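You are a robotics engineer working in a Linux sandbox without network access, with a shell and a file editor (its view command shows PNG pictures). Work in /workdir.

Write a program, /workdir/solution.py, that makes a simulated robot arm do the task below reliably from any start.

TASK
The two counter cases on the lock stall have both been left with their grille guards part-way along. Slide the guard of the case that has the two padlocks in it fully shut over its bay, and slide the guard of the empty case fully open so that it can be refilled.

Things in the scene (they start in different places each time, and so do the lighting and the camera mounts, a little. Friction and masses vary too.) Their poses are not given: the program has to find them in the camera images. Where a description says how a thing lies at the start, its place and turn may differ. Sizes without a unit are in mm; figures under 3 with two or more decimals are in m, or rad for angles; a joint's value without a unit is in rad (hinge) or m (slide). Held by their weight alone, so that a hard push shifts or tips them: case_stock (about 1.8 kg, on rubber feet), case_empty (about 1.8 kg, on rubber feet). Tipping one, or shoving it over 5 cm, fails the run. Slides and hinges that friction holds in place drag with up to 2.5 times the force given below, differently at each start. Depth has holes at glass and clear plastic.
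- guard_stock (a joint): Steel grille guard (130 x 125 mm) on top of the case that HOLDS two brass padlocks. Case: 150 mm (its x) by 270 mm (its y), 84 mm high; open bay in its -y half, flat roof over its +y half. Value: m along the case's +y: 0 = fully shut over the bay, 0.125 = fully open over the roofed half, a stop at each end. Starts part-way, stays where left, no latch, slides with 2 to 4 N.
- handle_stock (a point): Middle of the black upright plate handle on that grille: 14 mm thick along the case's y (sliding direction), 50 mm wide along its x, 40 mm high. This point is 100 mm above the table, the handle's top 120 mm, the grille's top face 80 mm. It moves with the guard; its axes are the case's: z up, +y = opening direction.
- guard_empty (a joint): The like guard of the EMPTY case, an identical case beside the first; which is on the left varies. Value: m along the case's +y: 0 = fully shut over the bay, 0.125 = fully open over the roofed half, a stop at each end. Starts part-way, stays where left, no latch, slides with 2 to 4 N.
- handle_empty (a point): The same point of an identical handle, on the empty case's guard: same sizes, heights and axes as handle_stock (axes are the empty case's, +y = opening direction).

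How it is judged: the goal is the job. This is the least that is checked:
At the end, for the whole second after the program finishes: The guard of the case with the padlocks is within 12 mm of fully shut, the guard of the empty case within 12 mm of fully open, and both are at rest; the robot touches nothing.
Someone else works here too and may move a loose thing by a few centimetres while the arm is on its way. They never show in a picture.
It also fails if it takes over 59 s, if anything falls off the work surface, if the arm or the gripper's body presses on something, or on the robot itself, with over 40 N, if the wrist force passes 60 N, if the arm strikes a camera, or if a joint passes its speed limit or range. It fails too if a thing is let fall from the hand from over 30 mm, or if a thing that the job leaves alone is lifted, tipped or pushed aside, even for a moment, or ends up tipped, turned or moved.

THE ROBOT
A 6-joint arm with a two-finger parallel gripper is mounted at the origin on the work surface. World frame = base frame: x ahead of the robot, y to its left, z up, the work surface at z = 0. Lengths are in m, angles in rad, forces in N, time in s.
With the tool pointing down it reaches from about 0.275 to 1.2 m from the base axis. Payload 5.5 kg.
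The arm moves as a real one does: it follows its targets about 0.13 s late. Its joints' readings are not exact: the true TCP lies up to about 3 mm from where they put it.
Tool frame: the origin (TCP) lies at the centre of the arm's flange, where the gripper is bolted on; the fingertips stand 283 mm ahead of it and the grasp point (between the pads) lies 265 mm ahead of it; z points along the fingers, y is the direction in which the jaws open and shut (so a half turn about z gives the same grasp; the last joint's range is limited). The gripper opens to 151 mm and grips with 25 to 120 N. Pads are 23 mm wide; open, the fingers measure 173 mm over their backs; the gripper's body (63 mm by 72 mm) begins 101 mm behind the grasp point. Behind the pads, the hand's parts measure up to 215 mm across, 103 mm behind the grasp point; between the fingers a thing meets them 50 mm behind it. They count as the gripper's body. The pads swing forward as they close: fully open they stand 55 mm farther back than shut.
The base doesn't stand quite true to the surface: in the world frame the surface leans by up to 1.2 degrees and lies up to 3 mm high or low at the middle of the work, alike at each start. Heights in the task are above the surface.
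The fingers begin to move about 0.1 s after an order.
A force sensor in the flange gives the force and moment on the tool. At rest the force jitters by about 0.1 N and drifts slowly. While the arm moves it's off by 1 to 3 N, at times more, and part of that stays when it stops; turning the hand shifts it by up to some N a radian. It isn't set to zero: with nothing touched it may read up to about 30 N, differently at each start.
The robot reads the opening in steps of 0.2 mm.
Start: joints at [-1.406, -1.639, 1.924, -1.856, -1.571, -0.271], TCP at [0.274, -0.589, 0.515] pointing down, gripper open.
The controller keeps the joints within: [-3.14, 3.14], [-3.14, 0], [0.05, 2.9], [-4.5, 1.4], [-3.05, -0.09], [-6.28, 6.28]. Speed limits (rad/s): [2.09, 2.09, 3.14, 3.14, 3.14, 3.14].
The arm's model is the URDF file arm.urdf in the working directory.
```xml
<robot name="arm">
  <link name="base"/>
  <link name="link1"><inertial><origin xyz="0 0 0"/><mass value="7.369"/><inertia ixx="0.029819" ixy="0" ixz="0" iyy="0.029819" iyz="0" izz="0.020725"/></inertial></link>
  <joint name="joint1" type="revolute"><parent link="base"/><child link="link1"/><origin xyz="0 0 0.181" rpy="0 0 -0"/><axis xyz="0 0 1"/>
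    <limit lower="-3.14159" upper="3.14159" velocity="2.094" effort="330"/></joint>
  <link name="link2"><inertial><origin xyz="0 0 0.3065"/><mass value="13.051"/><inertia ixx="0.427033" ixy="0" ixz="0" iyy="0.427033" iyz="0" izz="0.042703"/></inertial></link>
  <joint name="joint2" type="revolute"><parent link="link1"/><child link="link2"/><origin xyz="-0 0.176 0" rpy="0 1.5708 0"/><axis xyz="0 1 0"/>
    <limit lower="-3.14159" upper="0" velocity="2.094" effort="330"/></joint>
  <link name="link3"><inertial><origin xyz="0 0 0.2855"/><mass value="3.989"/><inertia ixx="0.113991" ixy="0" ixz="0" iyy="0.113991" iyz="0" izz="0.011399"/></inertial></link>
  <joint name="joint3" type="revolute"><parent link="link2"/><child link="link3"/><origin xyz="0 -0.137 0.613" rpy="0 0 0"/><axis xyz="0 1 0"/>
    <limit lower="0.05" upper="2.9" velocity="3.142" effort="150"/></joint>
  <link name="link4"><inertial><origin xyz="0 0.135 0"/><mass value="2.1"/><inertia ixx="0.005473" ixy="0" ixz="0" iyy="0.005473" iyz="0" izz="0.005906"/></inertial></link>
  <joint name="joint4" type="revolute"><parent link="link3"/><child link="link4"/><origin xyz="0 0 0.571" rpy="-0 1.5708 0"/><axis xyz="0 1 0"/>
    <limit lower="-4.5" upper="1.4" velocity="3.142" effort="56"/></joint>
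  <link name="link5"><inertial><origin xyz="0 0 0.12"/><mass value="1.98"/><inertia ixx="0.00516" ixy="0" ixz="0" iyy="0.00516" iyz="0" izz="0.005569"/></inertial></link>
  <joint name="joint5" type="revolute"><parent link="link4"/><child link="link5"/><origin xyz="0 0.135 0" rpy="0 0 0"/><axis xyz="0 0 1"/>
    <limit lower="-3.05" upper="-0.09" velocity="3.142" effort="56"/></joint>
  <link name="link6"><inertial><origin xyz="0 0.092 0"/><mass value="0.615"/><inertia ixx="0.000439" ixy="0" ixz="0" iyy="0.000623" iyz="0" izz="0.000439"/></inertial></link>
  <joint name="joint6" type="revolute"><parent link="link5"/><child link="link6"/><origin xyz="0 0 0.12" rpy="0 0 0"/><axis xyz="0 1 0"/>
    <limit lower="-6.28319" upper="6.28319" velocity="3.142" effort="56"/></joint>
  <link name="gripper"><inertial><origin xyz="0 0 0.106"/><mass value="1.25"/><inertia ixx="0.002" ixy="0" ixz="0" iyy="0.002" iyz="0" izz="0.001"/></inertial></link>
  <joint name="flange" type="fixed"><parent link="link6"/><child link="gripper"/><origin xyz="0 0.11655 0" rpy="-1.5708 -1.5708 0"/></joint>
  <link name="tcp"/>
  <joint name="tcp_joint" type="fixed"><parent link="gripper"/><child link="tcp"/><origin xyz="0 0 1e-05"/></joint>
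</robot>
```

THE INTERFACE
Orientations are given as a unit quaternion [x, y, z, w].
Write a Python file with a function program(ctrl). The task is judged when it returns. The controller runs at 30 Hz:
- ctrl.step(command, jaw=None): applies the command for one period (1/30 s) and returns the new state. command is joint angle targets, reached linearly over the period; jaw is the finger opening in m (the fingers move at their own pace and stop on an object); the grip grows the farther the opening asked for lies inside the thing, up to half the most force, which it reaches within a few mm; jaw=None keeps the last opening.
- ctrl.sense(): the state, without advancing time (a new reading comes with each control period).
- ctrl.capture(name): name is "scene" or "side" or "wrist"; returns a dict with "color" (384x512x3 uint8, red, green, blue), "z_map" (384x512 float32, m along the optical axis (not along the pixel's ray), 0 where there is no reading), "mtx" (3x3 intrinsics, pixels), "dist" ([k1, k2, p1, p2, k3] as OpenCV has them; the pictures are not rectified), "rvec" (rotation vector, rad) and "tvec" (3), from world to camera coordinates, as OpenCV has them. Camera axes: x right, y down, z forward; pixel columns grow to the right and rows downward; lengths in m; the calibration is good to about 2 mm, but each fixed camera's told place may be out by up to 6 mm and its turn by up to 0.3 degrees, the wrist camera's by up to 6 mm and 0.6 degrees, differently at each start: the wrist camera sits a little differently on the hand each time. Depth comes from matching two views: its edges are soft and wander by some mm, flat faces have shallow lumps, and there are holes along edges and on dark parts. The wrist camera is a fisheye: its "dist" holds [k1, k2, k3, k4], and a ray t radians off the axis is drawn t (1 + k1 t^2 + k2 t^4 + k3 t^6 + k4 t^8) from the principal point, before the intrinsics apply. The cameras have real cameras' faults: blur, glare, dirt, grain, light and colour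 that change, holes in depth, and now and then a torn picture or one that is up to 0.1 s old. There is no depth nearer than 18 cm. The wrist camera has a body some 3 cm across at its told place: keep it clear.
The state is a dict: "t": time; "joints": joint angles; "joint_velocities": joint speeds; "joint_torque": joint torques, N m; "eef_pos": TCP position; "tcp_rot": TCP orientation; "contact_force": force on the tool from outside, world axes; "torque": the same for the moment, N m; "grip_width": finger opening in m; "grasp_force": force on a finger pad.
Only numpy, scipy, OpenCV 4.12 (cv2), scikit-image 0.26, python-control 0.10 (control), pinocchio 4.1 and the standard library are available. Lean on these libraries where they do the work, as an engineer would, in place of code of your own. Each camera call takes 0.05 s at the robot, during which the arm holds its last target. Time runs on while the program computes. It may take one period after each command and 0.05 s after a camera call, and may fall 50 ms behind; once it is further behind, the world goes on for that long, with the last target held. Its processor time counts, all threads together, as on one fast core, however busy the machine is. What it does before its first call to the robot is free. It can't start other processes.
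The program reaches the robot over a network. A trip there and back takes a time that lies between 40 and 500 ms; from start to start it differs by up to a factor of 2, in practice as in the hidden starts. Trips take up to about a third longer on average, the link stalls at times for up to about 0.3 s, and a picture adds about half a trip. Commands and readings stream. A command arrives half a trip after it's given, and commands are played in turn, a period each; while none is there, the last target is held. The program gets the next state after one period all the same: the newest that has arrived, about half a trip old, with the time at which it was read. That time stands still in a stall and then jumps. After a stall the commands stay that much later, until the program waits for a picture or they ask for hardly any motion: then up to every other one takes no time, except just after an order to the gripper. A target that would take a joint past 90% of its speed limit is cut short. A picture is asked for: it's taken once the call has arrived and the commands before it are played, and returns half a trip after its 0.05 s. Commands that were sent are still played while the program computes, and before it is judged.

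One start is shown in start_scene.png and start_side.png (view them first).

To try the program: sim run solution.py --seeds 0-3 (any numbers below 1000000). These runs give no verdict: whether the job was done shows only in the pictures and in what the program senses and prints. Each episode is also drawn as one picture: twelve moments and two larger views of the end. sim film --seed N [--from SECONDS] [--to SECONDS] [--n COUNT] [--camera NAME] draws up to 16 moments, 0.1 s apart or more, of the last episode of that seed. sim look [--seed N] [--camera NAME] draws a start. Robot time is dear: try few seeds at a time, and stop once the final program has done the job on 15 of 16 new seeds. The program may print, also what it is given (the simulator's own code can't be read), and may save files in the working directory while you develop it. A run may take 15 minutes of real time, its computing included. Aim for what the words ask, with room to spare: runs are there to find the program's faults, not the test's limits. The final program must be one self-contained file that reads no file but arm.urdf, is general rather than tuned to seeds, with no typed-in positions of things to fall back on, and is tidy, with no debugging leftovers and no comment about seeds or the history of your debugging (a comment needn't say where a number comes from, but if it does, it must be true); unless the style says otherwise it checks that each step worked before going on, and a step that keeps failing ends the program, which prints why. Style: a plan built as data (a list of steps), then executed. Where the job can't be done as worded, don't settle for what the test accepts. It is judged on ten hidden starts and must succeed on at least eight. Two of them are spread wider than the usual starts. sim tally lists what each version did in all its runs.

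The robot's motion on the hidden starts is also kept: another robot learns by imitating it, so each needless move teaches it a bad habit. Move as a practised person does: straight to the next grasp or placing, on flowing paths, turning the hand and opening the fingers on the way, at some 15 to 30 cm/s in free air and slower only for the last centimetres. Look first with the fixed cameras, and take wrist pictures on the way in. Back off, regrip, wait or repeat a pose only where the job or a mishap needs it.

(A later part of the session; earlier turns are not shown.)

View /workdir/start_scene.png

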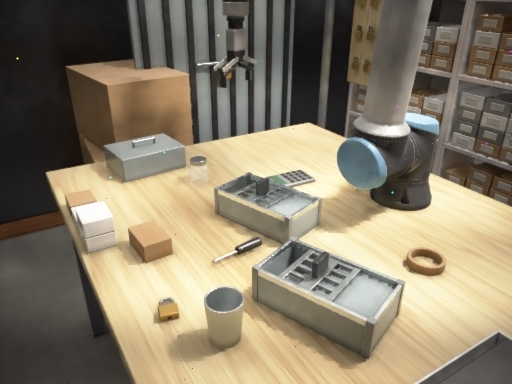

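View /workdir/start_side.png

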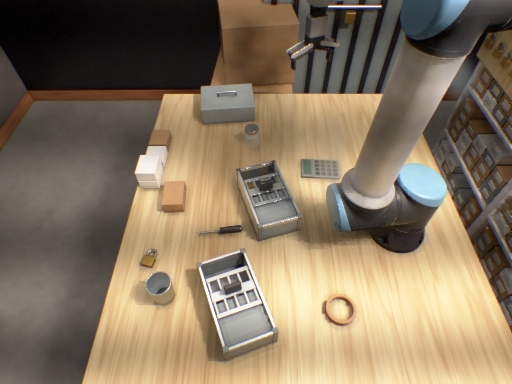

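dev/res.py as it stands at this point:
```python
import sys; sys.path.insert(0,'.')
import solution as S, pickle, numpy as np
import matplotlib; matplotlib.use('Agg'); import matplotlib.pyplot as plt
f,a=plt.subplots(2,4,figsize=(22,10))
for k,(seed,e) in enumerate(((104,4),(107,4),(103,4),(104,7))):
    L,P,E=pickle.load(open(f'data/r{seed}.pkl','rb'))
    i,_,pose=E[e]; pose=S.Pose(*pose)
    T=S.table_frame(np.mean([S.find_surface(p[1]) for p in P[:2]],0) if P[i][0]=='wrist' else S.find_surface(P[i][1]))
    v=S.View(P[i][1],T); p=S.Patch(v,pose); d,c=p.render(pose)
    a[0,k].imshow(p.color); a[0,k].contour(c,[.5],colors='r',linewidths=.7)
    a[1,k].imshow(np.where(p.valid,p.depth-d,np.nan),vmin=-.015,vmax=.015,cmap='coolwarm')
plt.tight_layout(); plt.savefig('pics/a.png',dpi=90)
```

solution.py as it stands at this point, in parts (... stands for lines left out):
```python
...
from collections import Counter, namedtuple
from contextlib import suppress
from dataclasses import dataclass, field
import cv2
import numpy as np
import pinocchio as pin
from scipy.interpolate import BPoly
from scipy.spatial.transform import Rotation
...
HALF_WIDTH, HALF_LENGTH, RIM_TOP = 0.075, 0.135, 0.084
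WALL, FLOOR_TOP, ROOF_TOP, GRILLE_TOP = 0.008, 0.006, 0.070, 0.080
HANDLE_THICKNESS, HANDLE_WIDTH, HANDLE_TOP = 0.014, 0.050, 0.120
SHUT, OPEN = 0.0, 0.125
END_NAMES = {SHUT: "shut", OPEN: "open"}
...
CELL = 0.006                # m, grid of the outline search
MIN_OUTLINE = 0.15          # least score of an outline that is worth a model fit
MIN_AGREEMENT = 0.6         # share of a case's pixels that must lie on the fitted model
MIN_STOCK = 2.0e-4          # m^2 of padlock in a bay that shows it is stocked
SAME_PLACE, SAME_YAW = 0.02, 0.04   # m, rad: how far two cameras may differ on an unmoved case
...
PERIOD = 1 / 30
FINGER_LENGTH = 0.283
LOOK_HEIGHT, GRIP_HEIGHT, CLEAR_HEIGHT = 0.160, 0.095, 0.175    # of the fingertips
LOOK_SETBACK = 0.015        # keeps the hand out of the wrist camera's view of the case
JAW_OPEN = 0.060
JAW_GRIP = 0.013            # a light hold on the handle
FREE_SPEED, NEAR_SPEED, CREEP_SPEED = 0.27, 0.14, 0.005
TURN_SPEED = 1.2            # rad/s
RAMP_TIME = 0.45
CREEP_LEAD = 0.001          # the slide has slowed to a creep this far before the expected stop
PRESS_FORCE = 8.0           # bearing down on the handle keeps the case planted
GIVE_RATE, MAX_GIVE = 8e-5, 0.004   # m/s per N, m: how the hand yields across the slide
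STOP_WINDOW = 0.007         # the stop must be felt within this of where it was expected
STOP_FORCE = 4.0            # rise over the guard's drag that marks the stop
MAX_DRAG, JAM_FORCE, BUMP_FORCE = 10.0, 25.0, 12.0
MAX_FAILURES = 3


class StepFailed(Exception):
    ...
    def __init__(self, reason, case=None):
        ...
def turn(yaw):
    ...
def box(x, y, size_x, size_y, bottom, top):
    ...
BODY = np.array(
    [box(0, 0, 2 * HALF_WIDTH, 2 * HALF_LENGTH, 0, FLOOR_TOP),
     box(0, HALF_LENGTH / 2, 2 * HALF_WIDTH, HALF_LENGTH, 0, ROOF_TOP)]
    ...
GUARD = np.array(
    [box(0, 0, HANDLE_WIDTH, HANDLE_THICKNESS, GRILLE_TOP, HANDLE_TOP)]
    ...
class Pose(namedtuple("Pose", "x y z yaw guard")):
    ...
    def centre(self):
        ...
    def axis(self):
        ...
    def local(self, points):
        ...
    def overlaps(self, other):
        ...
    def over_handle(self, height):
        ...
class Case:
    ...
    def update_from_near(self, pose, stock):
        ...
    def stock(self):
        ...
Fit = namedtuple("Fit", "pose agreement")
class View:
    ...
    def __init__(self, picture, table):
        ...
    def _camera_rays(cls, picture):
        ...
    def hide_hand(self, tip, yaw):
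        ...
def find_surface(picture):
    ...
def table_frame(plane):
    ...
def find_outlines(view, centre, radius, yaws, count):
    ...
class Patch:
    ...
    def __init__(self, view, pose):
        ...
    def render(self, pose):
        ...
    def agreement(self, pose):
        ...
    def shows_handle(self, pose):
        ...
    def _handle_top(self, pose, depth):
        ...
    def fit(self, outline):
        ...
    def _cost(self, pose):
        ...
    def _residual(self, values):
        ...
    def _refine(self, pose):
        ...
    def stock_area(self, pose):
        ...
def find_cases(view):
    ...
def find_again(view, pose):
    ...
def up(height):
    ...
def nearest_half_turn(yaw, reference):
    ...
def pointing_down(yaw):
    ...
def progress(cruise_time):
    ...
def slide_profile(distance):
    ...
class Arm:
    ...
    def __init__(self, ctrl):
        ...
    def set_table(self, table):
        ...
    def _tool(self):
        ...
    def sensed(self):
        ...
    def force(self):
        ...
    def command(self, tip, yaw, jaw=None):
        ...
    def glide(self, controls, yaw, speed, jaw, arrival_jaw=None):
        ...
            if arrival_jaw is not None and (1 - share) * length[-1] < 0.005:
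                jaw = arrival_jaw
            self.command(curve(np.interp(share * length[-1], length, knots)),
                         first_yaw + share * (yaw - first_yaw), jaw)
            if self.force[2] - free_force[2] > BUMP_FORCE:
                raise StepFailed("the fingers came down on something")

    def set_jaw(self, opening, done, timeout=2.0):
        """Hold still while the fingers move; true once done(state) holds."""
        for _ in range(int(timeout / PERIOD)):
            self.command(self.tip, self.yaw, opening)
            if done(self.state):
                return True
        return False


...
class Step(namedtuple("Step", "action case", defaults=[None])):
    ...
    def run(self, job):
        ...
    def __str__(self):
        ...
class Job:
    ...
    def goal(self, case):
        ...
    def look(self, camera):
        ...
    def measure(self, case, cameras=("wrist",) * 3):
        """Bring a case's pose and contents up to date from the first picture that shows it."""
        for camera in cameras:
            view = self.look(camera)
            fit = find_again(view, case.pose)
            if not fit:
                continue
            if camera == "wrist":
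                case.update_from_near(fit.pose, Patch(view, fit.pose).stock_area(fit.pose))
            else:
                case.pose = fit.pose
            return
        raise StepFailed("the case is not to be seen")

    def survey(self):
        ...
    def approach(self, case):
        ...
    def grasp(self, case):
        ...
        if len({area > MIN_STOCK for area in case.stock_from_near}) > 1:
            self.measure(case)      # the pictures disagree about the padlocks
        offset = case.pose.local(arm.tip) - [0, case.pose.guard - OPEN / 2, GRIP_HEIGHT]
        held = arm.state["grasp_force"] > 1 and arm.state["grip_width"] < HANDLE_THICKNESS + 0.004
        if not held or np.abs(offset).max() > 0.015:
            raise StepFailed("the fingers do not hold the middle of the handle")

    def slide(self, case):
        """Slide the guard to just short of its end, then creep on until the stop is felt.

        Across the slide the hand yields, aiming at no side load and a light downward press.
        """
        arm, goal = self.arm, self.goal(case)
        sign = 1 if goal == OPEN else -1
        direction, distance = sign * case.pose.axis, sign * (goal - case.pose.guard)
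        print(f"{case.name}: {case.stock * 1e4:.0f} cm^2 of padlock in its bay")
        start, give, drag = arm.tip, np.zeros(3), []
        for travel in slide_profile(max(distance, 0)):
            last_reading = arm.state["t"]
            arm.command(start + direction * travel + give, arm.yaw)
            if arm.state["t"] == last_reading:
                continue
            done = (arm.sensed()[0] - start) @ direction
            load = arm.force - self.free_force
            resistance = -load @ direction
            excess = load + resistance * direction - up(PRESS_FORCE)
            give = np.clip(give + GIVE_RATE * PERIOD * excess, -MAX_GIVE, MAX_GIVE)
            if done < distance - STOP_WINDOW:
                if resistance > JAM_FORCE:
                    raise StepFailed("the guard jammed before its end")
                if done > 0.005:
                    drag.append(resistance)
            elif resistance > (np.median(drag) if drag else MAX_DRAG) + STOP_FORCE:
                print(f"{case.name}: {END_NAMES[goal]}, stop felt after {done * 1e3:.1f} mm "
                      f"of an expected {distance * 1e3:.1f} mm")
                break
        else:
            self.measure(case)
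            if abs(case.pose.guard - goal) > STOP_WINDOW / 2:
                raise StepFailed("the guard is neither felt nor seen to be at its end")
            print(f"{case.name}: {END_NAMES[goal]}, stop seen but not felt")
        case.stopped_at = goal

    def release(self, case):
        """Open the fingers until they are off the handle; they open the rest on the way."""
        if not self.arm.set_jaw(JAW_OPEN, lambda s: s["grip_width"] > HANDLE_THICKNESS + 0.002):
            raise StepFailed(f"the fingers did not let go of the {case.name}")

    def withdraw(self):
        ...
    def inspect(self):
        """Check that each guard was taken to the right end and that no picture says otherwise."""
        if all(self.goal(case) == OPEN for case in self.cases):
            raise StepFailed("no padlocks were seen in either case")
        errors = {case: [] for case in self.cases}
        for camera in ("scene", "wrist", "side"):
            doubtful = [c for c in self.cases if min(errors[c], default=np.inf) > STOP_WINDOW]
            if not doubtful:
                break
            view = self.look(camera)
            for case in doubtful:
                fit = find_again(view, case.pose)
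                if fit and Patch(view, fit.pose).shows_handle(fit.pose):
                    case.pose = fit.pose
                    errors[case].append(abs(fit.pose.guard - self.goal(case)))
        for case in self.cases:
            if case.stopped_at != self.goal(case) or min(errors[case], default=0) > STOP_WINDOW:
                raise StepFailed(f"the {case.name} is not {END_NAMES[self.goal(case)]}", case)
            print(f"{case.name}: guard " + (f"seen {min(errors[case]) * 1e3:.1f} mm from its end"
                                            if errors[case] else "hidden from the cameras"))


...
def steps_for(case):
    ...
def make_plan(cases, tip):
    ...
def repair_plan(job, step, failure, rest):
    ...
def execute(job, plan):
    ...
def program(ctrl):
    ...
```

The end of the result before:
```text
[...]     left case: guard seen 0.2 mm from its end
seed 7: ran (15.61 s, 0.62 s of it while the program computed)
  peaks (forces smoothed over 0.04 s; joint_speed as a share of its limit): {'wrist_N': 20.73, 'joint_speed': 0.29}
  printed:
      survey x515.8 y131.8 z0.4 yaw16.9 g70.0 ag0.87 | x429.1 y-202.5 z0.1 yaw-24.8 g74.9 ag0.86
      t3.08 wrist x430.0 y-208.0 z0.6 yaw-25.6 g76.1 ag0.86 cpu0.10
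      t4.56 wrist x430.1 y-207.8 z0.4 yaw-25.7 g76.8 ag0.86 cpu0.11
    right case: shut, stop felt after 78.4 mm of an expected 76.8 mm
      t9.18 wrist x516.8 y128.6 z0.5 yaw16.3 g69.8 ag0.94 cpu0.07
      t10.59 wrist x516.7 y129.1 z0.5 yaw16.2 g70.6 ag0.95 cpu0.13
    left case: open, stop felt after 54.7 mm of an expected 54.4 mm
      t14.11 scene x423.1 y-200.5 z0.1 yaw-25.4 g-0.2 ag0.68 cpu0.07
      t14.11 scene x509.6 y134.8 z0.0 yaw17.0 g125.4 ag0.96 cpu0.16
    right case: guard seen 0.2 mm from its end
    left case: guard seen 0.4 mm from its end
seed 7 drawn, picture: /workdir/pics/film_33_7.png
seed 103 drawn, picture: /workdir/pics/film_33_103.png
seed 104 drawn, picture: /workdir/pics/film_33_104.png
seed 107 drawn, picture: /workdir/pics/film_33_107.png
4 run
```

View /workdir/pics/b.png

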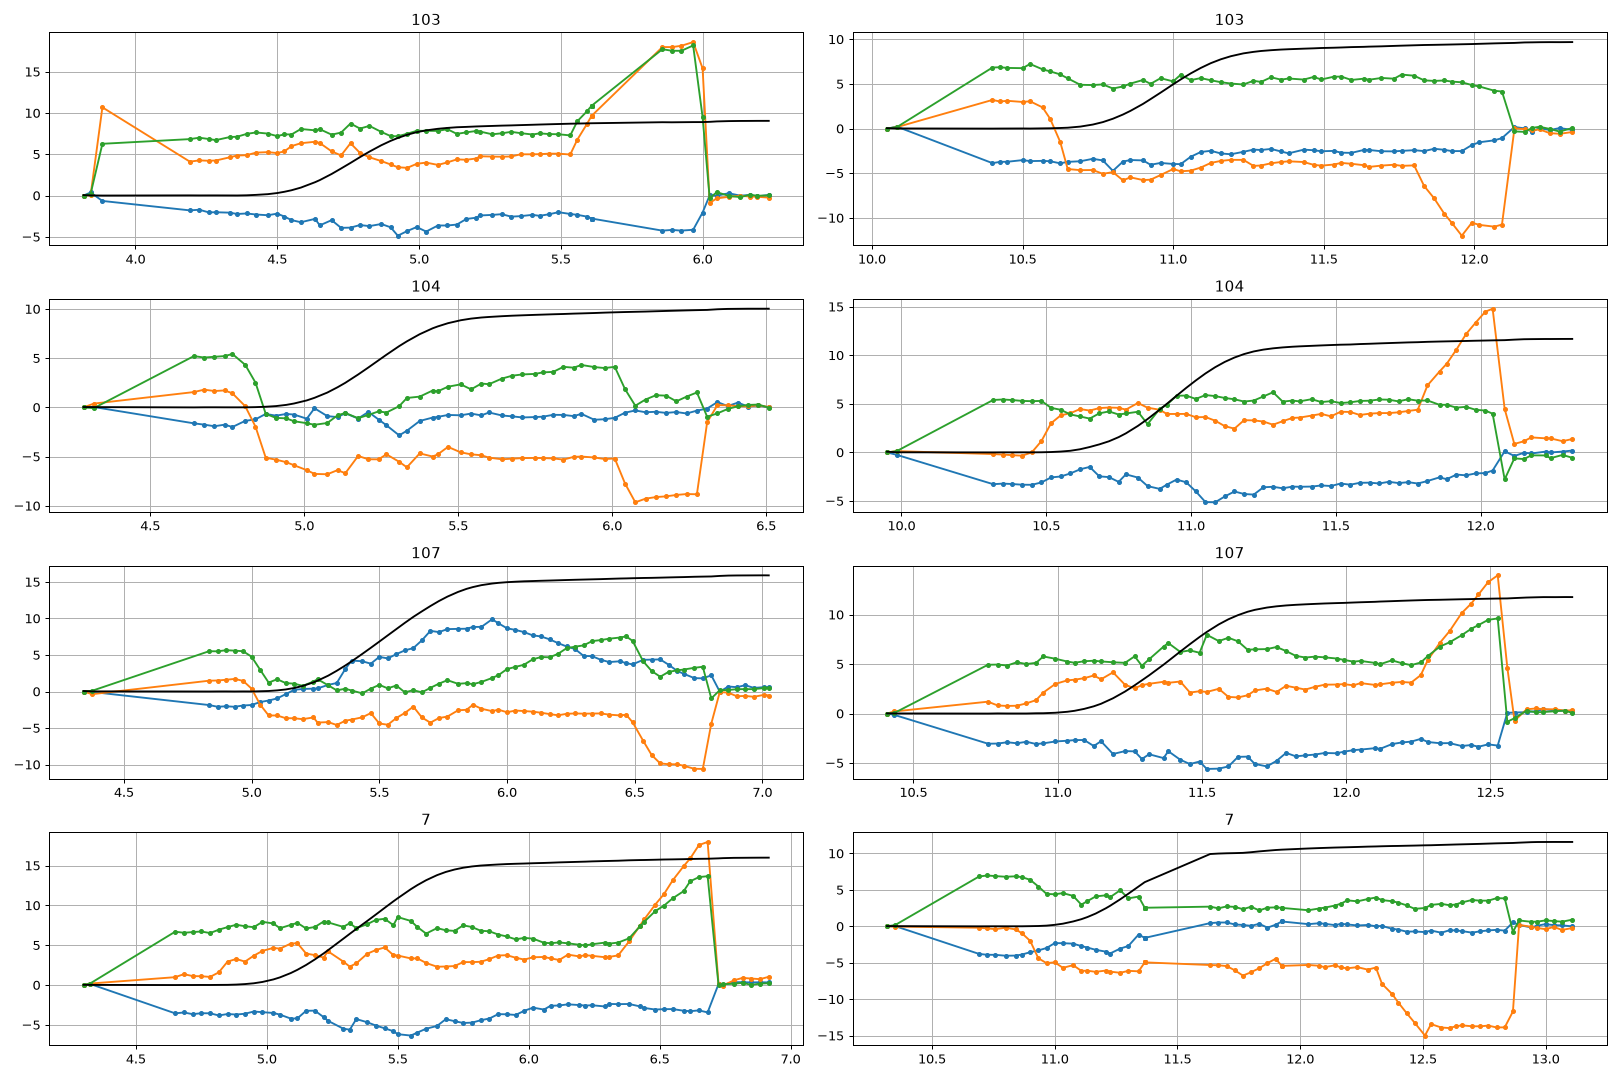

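```bash
cd /workdir; python - <<'E'
s=open('solution.py').read()
def rep(a,b):
    global s
    assert s.count(a)==1,a
    s=s.replace(a,b)
rep('''PRESS_FORCE = 8.0           # bearing down on the handle keeps the case planted
GIVE_RATE, MAX_GIVE = 8e-5, 0.004   #''','''PRESS_FORCE, PRESS_DEPTH = 11.0, 0.0003     # bearing down on the handle keeps the case planted
GIVE_RATE, MAX_GIVE = 8e-5, 0.004           #''')
a=s.index('    def slide(self'); b=s.index('    def release(self')
s=s[:a]+'''    def slide(self, case):
        """Slide the guard to the end that its case calls for, and check that it got there."""
        goal = self.goal(case)
        sign = 1 if goal == OPEN else -1
        distance = sign * (goal - case.pose.guard)
        print(f"{case.name}: {case.stock * 1e4:.0f} cm^2 of padlock in its bay, "
              f"guard {distance * 1e3:.1f} mm from {END_NAMES[goal]}")
        if distance > 2 * CREEP_LEAD:
            travel = self.arm.slide_to_stop(sign * case.pose.axis, distance, self.free_force)
            if travel is None:
                self.measure(case)
                if abs(case.pose.guard - goal) > STOP_WINDOW / 2:
                    raise StepFailed("the guard is neither felt nor seen to be at its end")
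                print(f"{case.name}: stop not felt, but the guard is seen to be at its end")
            else:
                print(f"{case.name}: stop felt after {travel * 1e3:.1f} mm")
        case.stopped_at = goal

'''+s[b:]
rep('''    def set_jaw(self''','''    def slide_to_stop(self, direction, distance, free_force):
        """Slide a held handle most of the distance, then creep on until a stop is felt.

        Across the slide the hand yields, aiming at no side load and a light downward press.
        Returns the travel to the stop, or None if there was none near the given distance.
        """
        start, give, drag = self.tip, -up(PRESS_DEPTH), []
        for travel in slide_profile(distance):
            last_reading = self.state["t"]
            self.command(start + direction * travel + give, self.yaw)
            if self.state["t"] == last_reading:
                continue
            done, load = (self.sensed()[0] - start) @ direction, self.force - free_force
            resistance = -load @ direction
            excess = load + resistance * direction - up(PRESS_FORCE)
            give = np.clip(give + GIVE_RATE * PERIOD * excess, -MAX_GIVE, MAX_GIVE)
            if done < distance - STOP_WINDOW:
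                if resistance > JAM_FORCE:
                    raise StepFailed("the guard jammed before its end")
                if done > 0.005:
                    drag.append(resistance)
            elif resistance > (np.median(drag) if drag else MAX_DRAG) + STOP_FORCE:
                return done
        return None

    def set_jaw(self''')
rep('''                fit = find_again(view, case.pose)
                if fit and Patch(view, fit.pose).shows_handle(fit.pose):
                    case.pose = fit.pose
                    errors[case].append(abs(fit.pose.guard - self.goal(case)))
''','''                below_hand = np.linalg.norm(case.pose.local(self.arm.tip)[:2]) < HALF_LENGTH
                fit = find_again(view, case.pose) if below_hand or camera != "wrist" else None
                if not fit:
                    continue
                # A view that misses the handle may bear out the slide, but not overrule it.
                error = abs(fit.pose.guard - self.goal(case))
                if error <= STOP_WINDOW or Patch(view, fit.pose).shows_handle(fit.pose):
                    case.pose = fit.pose
                    errors[case].append(error)
''')
open('solution.py','w').write(s)
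E
python -m pyflakes solution.py; sim run solution.py --seeds 200-207 | grep -v drawn
```

```text
seed 200: ran (16.02 s, 0.62 s of it while the program computed)
  peaks (forces smoothed over 0.04 s; joint_speed as a share of its limit): {'wrist_N': 16.04, 'joint_speed': 0.22}
  printed:
    right case: 0 cm^2 of padlock in its bay, guard 57.9 mm from open
    right case: stop felt after 58.0 mm
    left case: 25 cm^2 of padlock in its bay, guard 64.5 mm from shut
    left case: stop felt after 66.2 mm
    right case: guard seen 1.1 mm from its end
    left case: guard seen 0.4 mm from its end
seed 201: ran (15.88 s, 0.64 s of it while the program computed)
  peaks (forces smoothed over 0.04 s; joint_speed as a share of its limit): {'wrist_N': 15.54, 'joint_speed': 0.26}
  printed:
    right case: 0 cm^2 of padlock in its bay, guard 70.6 mm from open
    right case: stop felt after 71.6 mm
    left case: 34 cm^2 of padlock in its bay, guard 53.1 mm from shut
    left case: stop felt after 53.8 mm
    right case: guard seen 0.6 mm from its end
    left case: guard seen 0.6 mm from its end
seed 202: ran (15.42 s, 0.72 s of it while the program computed)
  peaks (forces smoothed over 0.04 s; joint_speed as a share of its limit): {'wrist_N': 15.92, 'joint_speed': 0.35}
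  printed:
    right case: 0 cm^2 of padlock in its bay, guard 41.4 mm from open
    right case: stop felt after 41.5 mm
    left case: 27 cm^2 of padlock in its bay, guard 64.3 mm from shut
    left case: stop felt after 65.7 mm
    right case: guard seen 0.3 mm from its end
    left case: guard seen 0.2 mm from its end
seed 203: ran (15.94 s, 0.63 s of it while the program computed)
  peaks (forces smoothed over 0.04 s; joint_speed as a share of its limit): {'wrist_N': 21.96, 'joint_speed': 0.29}
  printed:
    right case: 0 cm^2 of padlock in its bay, guard 53.0 mm from open
    right case: stop felt after 53.0 mm
    left case: 25 cm^2 of padlock in its bay, guard 44.1 mm from shut
    left case: stop felt after 45.7 mm
    right case: guard seen 0.6 mm from its end
    left case: guard seen 1.3 mm from its end
seed 204: ran (14.73 s, 0.57 s of it while the program computed)
  peaks (forces smoothed over 0.04 s; joint_speed as a share of its limit): {'wrist_N': 16.84, 'joint_speed': 0.3}
  printed:
    right case: 0 cm^2 of padlock in its bay, guard 57.0 mm from open
    right case: stop felt after 57.2 mm
    left case: 29 cm^2 of padlock in its bay, guard 53.0 mm from shut
    left case: stop felt after 54.5 mm
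    right case: guard seen 1.5 mm from its end
    left case: guard seen 0.3 mm from its end
seed 205: ran (15.92 s, 0.71 s of it while the program computed)
  peaks (forces smoothed over 0.04 s; joint_speed as a share of its limit): {'wrist_N': 21.87, 'joint_speed': 0.21}
  printed:
    right case: 0 cm^2 of padlock in its bay, guard 51.9 mm from open
    right case: stop felt after 52.4 mm
    left case: 28 cm^2 of padlock in its bay, guard 55.9 mm from shut
    left case: stop felt after 57.6 mm
    right case: guard seen 0.5 mm from its end
    left case: guard seen 0.8 mm from its end
seed 206: ran (14.99 s, 0.67 s of it while the program computed)
  peaks (forces smoothed over 0.04 s; joint_speed as a share of its limit): {'wrist_N': 18.7, 'joint_speed': 0.26}
  printed:
    right case: 0 cm^2 of padlock in its bay, guard 63.6 mm from open
    right case: stop felt after 64.0 mm
    left case: 28 cm^2 of padlock in its bay, guard 67.1 mm from shut
    left case: stop felt after 68.3 mm
    right case: guard seen 1.7 mm from its end
    left case: guard seen 0.4 mm from its end
seed 207: ran (15.25 s, 0.62 s of it while the program computed)
  peaks (forces smoothed over 0.04 s; joint_speed as a share of its limit): {'wrist_N': 17.15, 'joint_speed': 0.27}
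  printed:
    right case: 0 cm^2 of padlock in its bay, guard 72.6 mm from open
    right case: stop felt after 72.0 mm
    left case: 31 cm^2 of padlock in its bay, guard 77.0 mm from shut
    left case: stop felt after 78.9 mm
    right case: guard seen 0.2 mm from its end
    left case: guard seen 0.0 mm from its end
8 run
```

```bash
cd /workdir; sim run solution.py --seeds 208-215 | grep -v drawn; python - <<'E'
import cv2,glob,numpy as np
T=[]
for s in range(200,216):
    im=cv2.imread(sorted(glob.glob(f'pics/film_*_{s}.png'))[-1])
    w=cv2.resize(im[790:1010,230:600],None,fx=1.35,fy=1.35,interpolation=cv2.INTER_CUBIC); cv2.putText(w,str(s),(5,20),0,.7,(0,255,255),2); T.append(w)
cv2.imwrite('pics/a.png',np.vstack([np.hstack(T[i:i+4]) for i in range(0,16,4)]))
E
```

View /workdir/pics/a.png

```text
seed 208: ran (15.79 s, 0.69 s of it while the program computed)
  peaks (forces smoothed over 0.04 s; joint_speed as a share of its limit): {'wrist_N': 16.71, 'joint_speed': 0.23}
  printed:
    right case: 0 cm^2 of padlock in its bay, guard 79.6 mm from open
    right case: stop felt after 80.3 mm
    left case: 27 cm^2 of padlock in its bay, guard 49.1 mm from shut
    left case: stop felt after 50.7 mm
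    right case: guard seen 2.1 mm from its end
    left case: guard seen 0.7 mm from its end
seed 209: ran (15.63 s, 0.71 s of it while the program computed)
  peaks (forces smoothed over 0.04 s; joint_speed as a share of its limit): {'wrist_N': 39.13, 'joint_speed': 0.27}
  printed:
    right case: 26 cm^2 of padlock in its bay, guard 49.0 mm from shut
    right case: stop felt after 50.6 mm
    left case: 0 cm^2 of padlock in its bay, guard 77.1 mm from open
    left case: stop felt after 77.3 mm
    right case: guard seen 1.2 mm from its end
    left case: guard seen 0.2 mm from its end
seed 210: ran (14.71 s, 0.58 s of it while the program computed)
  peaks (forces smoothed over 0.04 s; joint_speed as a share of its limit): {'wrist_N': 33.7, 'joint_speed': 0.3}
  printed:
    right case: 26 cm^2 of padlock in its bay, guard 56.1 mm from shut
    right case: stop felt after 56.9 mm
    left case: 0 cm^2 of padlock in its bay, guard 42.5 mm from open
    left case: stop felt after 43.5 mm
    right case: guard seen 0.1 mm from its end
    left case: guard seen 0.2 mm from its end
seed 211: ran (16.1 s, 0.7 s of it while the program computed)
  peaks (forces smoothed over 0.04 s; joint_speed as a share of its limit): {'wrist_N': 27.43, 'joint_speed': 0.25}
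  printed:
    right case: 0 cm^2 of padlock in its bay, guard 40.1 mm from open
    right case: stop felt after 40.3 mm
    left case: 27 cm^2 of padlock in its bay, guard 82.9 mm from shut
    left case: stop felt after 84.4 mm
    right case: guard seen 0.4 mm from its end
    left case: guard seen 0.3 mm from its end
seed 212: ran (15.87 s, 0.72 s of it while the program computed)
  peaks (forces smoothed over 0.04 s; joint_speed as a share of its limit): {'wrist_N': 28.96, 'joint_speed': 0.3}
  printed:
    right case: 28 cm^2 of padlock in its bay, guard 78.7 mm from shut
    right case: stop felt after 80.1 mm
    left case: 0 cm^2 of padlock in its bay, guard 60.9 mm from open
    left case: stop felt after 61.2 mm
    right case: guard seen 1.6 mm from its end
    left case: guard seen 0.3 mm from its end
seed 213: ran (15.6 s, 0.73 s of it while the program computed)
  peaks (forces smoothed over 0.04 s; joint_speed as a share of its limit): {'wrist_N': 27.33, 'joint_speed': 0.23}
  printed:
    right case: 29 cm^2 of padlock in its bay, guard 54.3 mm from shut
    right case: stop felt after 55.6 mm
    left case: 0 cm^2 of padlock in its bay, guard 45.3 mm from open
    left case: stop felt after 45.4 mm
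    right case: guard seen 0.0 mm from its end
    left case: guard seen 0.3 mm from its end
seed 214: ran (16.0 s, 0.58 s of it while the program computed)
  peaks (forces smoothed over 0.04 s; joint_speed as a share of its limit): {'wrist_N': 19.32, 'joint_speed': 0.24}
  printed:
    right case: 0 cm^2 of padlock in its bay, guard 50.2 mm from open
    right case: stop felt after 51.6 mm
    left case: 27 cm^2 of padlock in its bay, guard 55.2 mm from shut
    left case: stop felt after 56.1 mm
    right case: guard seen 0.5 mm from its end
    left case: guard seen 0.9 mm from its end
seed 215: ran (15.79 s, 0.75 s of it while the program computed)
  peaks (forces smoothed over 0.04 s; joint_speed as a share of its limit): {'wrist_N': 22.87, 'joint_speed': 0.24}
  printed:
    right case: 0 cm^2 of padlock in its bay, guard 45.9 mm from open
    right case: stop felt after 46.7 mm
    left case: 23 cm^2 of padlock in its bay, guard 45.6 mm from shut
    left case: stop felt after 46.4 mm
    right case: guard seen 1.7 mm from its end
    left case: guard seen 0.4 mm from its end
8 run
```

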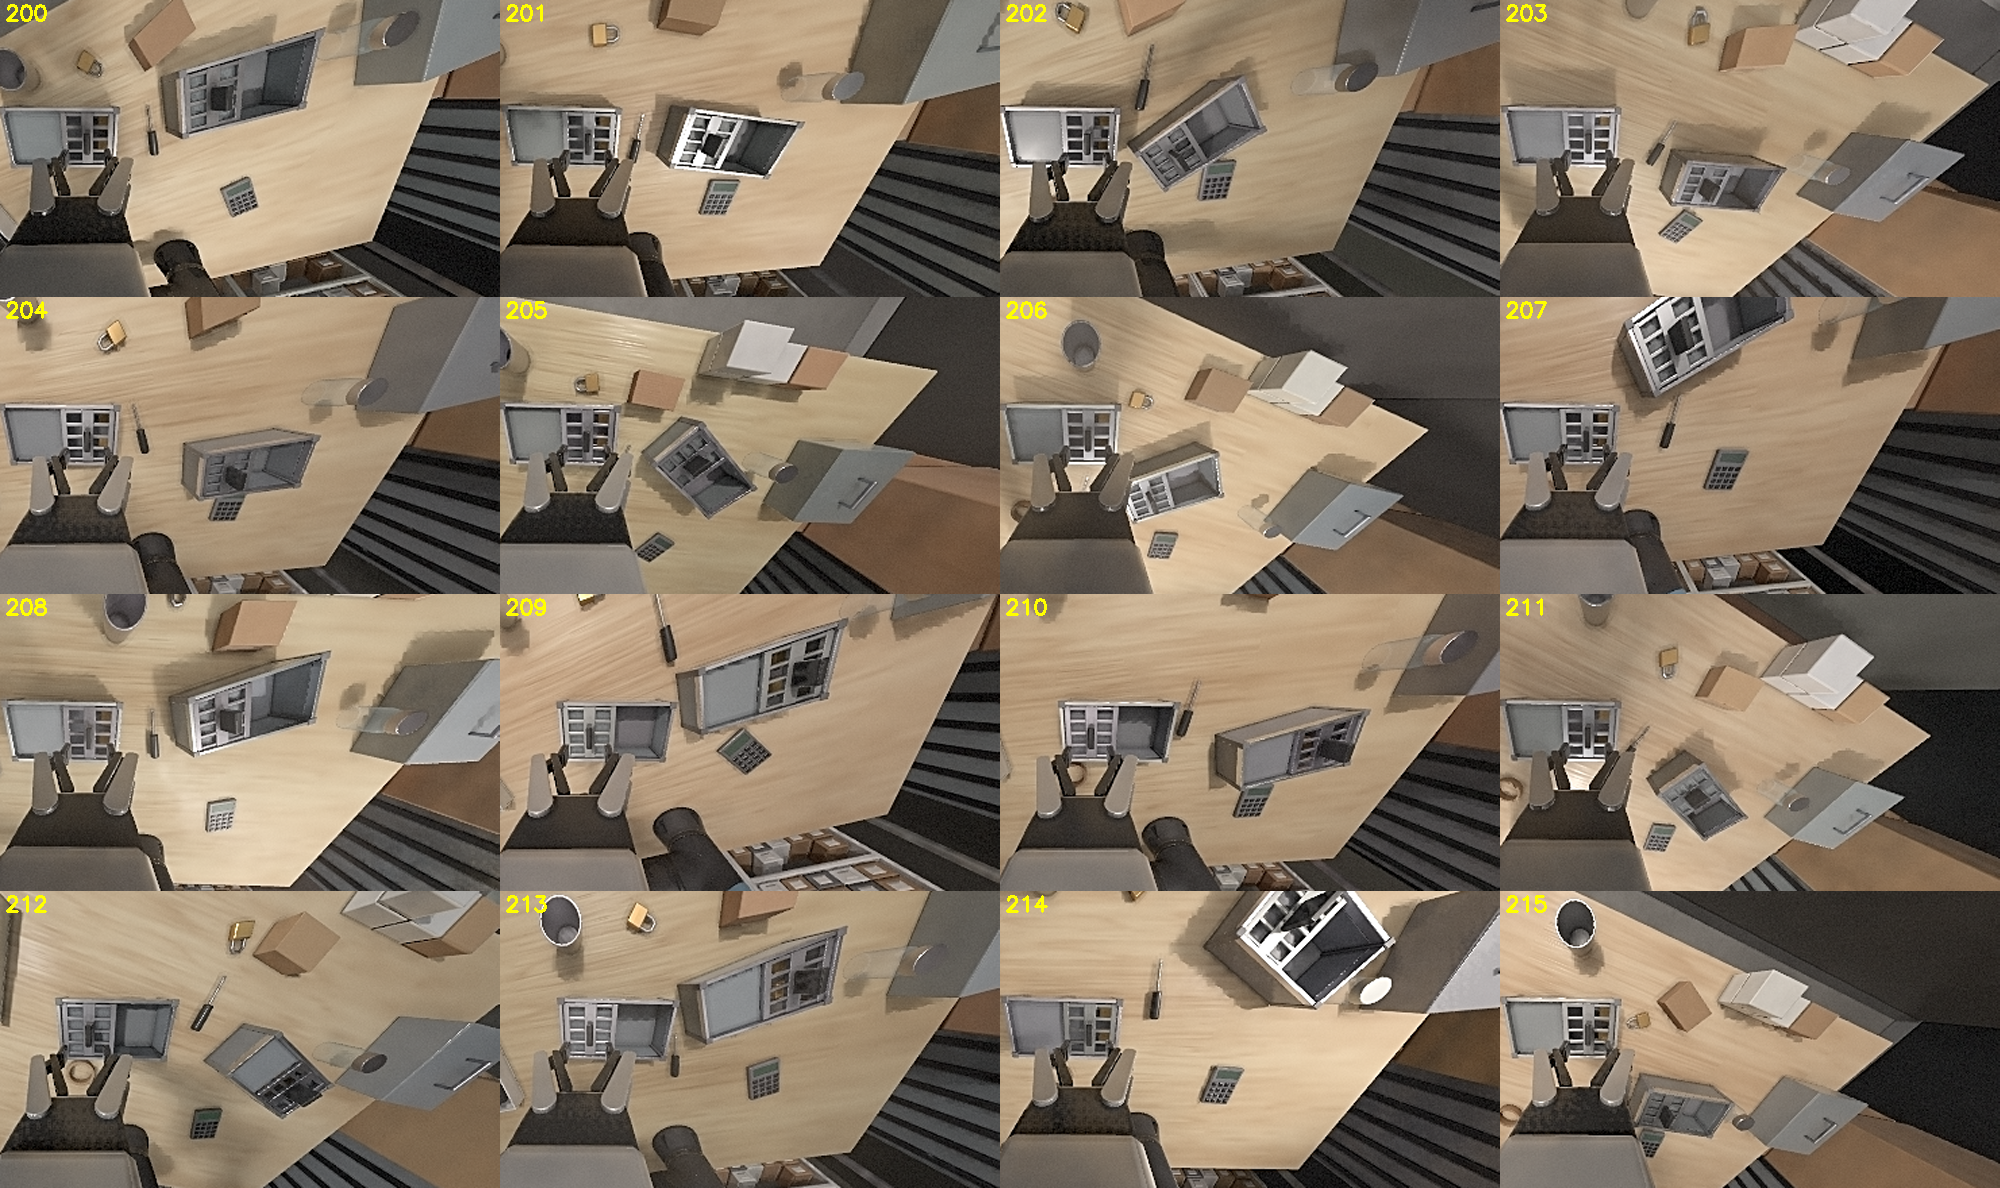

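```bash
cd /workdir; sim tally; python -m pyflakes solution.py; grep -n -i -E 'seed|debug|pickle|open\(' solution.py; sed -n '/^class Step(/,$p' solution.py
```

```text
version 1, dev/cap.py: 8 runs, on seeds 0-7; peak wrist force 0 N, highest fall 0 mm, largest shift of a thing to be left alone 0 mm
version 2, dev/logged.py: 1 runs, on seeds 3; peak wrist force 35 N, highest fall 0 mm, largest shift of a thing to be left alone 2 mm
version 3, dev/logged.py: 4 runs, on seeds 4-7; peak wrist force 27 N, highest fall 0 mm, largest shift of a thing to be left alone 2 mm
version 4, dev/inj.py: 2 runs, on seeds 0-1; peak wrist force 30 N, highest fall 0 mm, largest shift of a thing to be left alone 2 mm
version 5, solution.py: 8 runs, on seeds 100-107; peak wrist force 28 N, highest fall 0 mm, largest shift of a thing to be left alone 1 mm
version 6, dev/logged.py: 2 runs, on seeds 104,107; peak wrist force 19 N, highest fall 0 mm, largest shift of a thing to be left alone 0 mm
version 7, dev/logged.py: 4 runs, on seeds 7,103-104,107; peak wrist force 47 N, highest fall 0 mm, largest shift of a thing to be left alone 0 mm
version 8, dev/logged.py: 4 runs, on seeds 7,103-104,107; peak wrist force 26 N, highest fall 0 mm, largest shift of a thing to be left alone 0 mm
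version 9, solution.py as it stands: 16 runs, on seeds 200-215; peak wrist force 39 N, highest fall 0 mm, largest shift of a thing to be left alone 1 mm
class Step(namedtuple("Step", "action case", defaults=[None])):
    """One entry of the plan: a method of Job and the case that it works on, if any."""

    def run(self, job):
        return self.action(job, self.case) if self.case else self.action(job)

    def __str__(self):
        return self.action.__name__ + (f" ({self.case.name})" if self.case else "")


@dataclass
class Job:
    """What is known about the stall, and the steps that work on it.

    A step raises StepFailed if its check fails, and may return further steps to do next.
    """
    arm: Arm
    cases: list = field(default_factory=list)
    free_force: np.ndarray = None       # force reading just before the handle was gripped

    def goal(self, case):
        stocked = case.stock > MIN_STOCK and case is max(self.cases, key=lambda c: c.stock)
        return SHUT if stocked else OPEN

    def look(self, camera):
        picture = self.arm.ctrl.capture(camera)
        self.arm.state = self.arm.ctrl.sense()
        table = self.arm.table if camera == "wrist" else table_frame(find_surface(picture))
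        view = View(picture, table)
        view.hide_hand(*self.arm.sensed())
        return view

    def measure(self, case, cameras=("wrist",) * 3):
        """Bring a case's pose and contents up to date from the first picture that shows it."""
        for camera in cameras:
            view = self.look(camera)
            fit = find_again(view, case.pose)
            if not fit:
                continue
            if camera == "wrist":
                case.update_from_near(fit.pose, Patch(view, fit.pose).stock_area(fit.pose))
            else:
                case.pose = fit.pose
            return
        raise StepFailed("the case is not to be seen")

    def survey(self):
        """Find the surface and both cases with the fixed cameras, and plan the work."""
        pictures = [self.arm.ctrl.capture(name) for name in ("side", "scene")]
        planes = [find_surface(picture) for picture in pictures]
        self.arm.set_table(table_frame(np.mean(planes, axis=0)))
        found = []
        for picture, plane in zip(pictures, planes):
            view = View(picture, table_frame(plane))
            view.hide_hand(*self.arm.sensed())
            for pose, _ in find_cases(view):
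                if not any(pose.overlaps(other) for other, _ in found):
                    found.append((pose, Patch(view, pose).stock_area(pose)))
                if len(found) == 2:
                    right, left = sorted(found, key=lambda item: item[0].y)
                    self.cases = [Case("right case", *right), Case("left case", *left)]
                    return make_plan(self.cases, self.arm.tip)
        raise StepFailed(f"found {len(found)} of the 2 cases")

    def approach(self, case):
        """Sweep to just over the handle, the wrist camera away from the base, and look."""
        arm = self.arm
        middle = np.mean([c.pose.centre for c in self.cases], axis=0)
        yaw = nearest_half_turn(case.pose.yaw, np.arctan2(middle[1], middle[0]))
        target = case.pose.over_handle(LOOK_HEIGHT) - LOOK_SETBACK * turn(yaw)[:, 0]
        rise = max(CLEAR_HEIGHT - arm.tip[2], 0)
        lift = [arm.tip + up(rise * share) for share in (0.8, 1.1, 1.4)] if rise else []
        arm.glide([*lift, target + up(0.035), target], yaw, FREE_SPEED, JAW_OPEN)
        self.measure(case, ("wrist", "wrist", "scene", "side"))

    def grasp(self, case):
        """Lower the fingers round the handle, close them and check the hold."""
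        arm = self.arm
        target = case.pose.over_handle(GRIP_HEIGHT)
        above = [target + up(height) for height in (0.048, 0.03)]
        yaw = nearest_half_turn(case.pose.yaw, arm.yaw)
        arm.glide([*above, target], yaw, NEAR_SPEED, JAW_OPEN, arrival_jaw=JAW_GRIP)
        self.free_force = arm.force
        # The fingers finish closing while the call for the picture is on its way.
        if not arm.set_jaw(JAW_GRIP, lambda s: s["grip_width"] < HANDLE_THICKNESS + 0.012):
            raise StepFailed("the fingers did not close")
        self.measure(case)
        if len({area > MIN_STOCK for area in case.stock_from_near}) > 1:
            self.measure(case)      # the pictures disagree about the padlocks
        offset = case.pose.local(arm.tip) - [0, case.pose.guard - OPEN / 2, GRIP_HEIGHT]
        held = arm.state["grasp_force"] > 1 and arm.state["grip_width"] < HANDLE_THICKNESS + 0.004
        if not held or np.abs(offset).max() > 0.015:
            raise StepFailed("the fingers do not hold the middle of the handle")

    def slide(self, case):
        """Slide the guard to the end that its case calls for, and check that it got there."""
        goal = self.goal(case)
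        sign = 1 if goal == OPEN else -1
        distance = sign * (goal - case.pose.guard)
        print(f"{case.name}: {case.stock * 1e4:.0f} cm^2 of padlock in its bay, "
              f"guard {distance * 1e3:.1f} mm from {END_NAMES[goal]}")
        if distance > 2 * CREEP_LEAD:
            travel = self.arm.slide_to_stop(sign * case.pose.axis, distance, self.free_force)
            if travel is None:
                self.measure(case)
                if abs(case.pose.guard - goal) > STOP_WINDOW / 2:
                    raise StepFailed("the guard is neither felt nor seen to be at its end")
                print(f"{case.name}: stop not felt, but the guard is seen to be at its end")
            else:
                print(f"{case.name}: stop felt after {travel * 1e3:.1f} mm")
        case.stopped_at = goal

    def release(self, case):
        """Open the fingers until they are off the handle; they open the rest on the way."""
        if not self.arm.set_jaw(JAW_OPEN, lambda s: s["grip_width"] > HANDLE_THICKNESS + 0.002):
            raise StepFailed(f"the fingers did not let go of the {case.name}")

    def withdraw(self):
        """Lift the open hand clear of the cases."""
        arm = self.arm
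        if arm.tip[2] < CLEAR_HEIGHT - 0.001:
            arm.glide([np.r_[arm.tip[:2], CLEAR_HEIGHT]], arm.yaw, FREE_SPEED, JAW_OPEN)

    def inspect(self):
        """Check that each guard was taken to the right end and that no picture says otherwise."""
        if all(self.goal(case) == OPEN for case in self.cases):
            raise StepFailed("no padlocks were seen in either case")
        errors = {case: [] for case in self.cases}
        for camera in ("scene", "wrist", "side"):
            doubtful = [c for c in self.cases if min(errors[c], default=np.inf) > STOP_WINDOW]
            if not doubtful:
                break
            view = self.look(camera)
            for case in doubtful:
                below_hand = np.linalg.norm(case.pose.local(self.arm.tip)[:2]) < HALF_LENGTH
                fit = find_again(view, case.pose) if below_hand or camera != "wrist" else None
                if not fit:
                    continue
                # A view that misses the handle may bear out the slide, but not overrule it.
                error = abs(fit.pose.guard - self.goal(case))
                if error <= STOP_WINDOW or Patch(view, fit.pose).shows_handle(fit.pose):
                    case.pose = fit.pose
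                    errors[case].append(error)
        for case in self.cases:
            if case.stopped_at != self.goal(case) or min(errors[case], default=0) > STOP_WINDOW:
                raise StepFailed(f"the {case.name} is not {END_NAMES[self.goal(case)]}", case)
            print(f"{case.name}: guard " + (f"seen {min(errors[case]) * 1e3:.1f} mm from its end"
                                            if errors[case] else "hidden from the cameras"))


# ------------------------------------------------------------------------------------- plan

def steps_for(case):
    return [Step(action, case) for action in (Job.approach, Job.grasp, Job.slide, Job.release)]


def make_plan(cases, tip):
    nearest_first = sorted(cases, key=lambda case: np.linalg.norm(case.pose.centre - tip))
    return ([step for case in nearest_first for step in steps_for(case)]
            + [Step(Job.withdraw), Step(Job.inspect)])


def repair_plan(job, step, failure, rest):
    """The plan to go on with after a step has failed."""
    if step.case:
        others = [later for later in rest if later.case is not step.case]
        return [Step(Job.release, step.case)] + steps_for(step.case) + others
    if failure.case:
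        return make_plan([failure.case], job.arm.tip)
    return [step] + rest


def execute(job, plan):
    """Work through the plan, repairing it after a failure; a step that keeps failing ends it."""
    failures = Counter()
    while plan:
        step, *plan = plan
        try:
            plan = (step.run(job) or []) + plan
        except StepFailed as failure:
            print(f"{step} failed: {failure}")
            failures[step] += 1
            if failures[step] == MAX_FAILURES:
                print(f"Giving up: {step} failed {MAX_FAILURES} times.")
                if step.case:
                    with suppress(StepFailed):
                        job.release(step.case)
                        job.withdraw()
                return
            plan = repair_plan(job, step, failure, plan)


def program(ctrl):
    execute(Job(Arm(ctrl)), [Step(Job.survey)])
```

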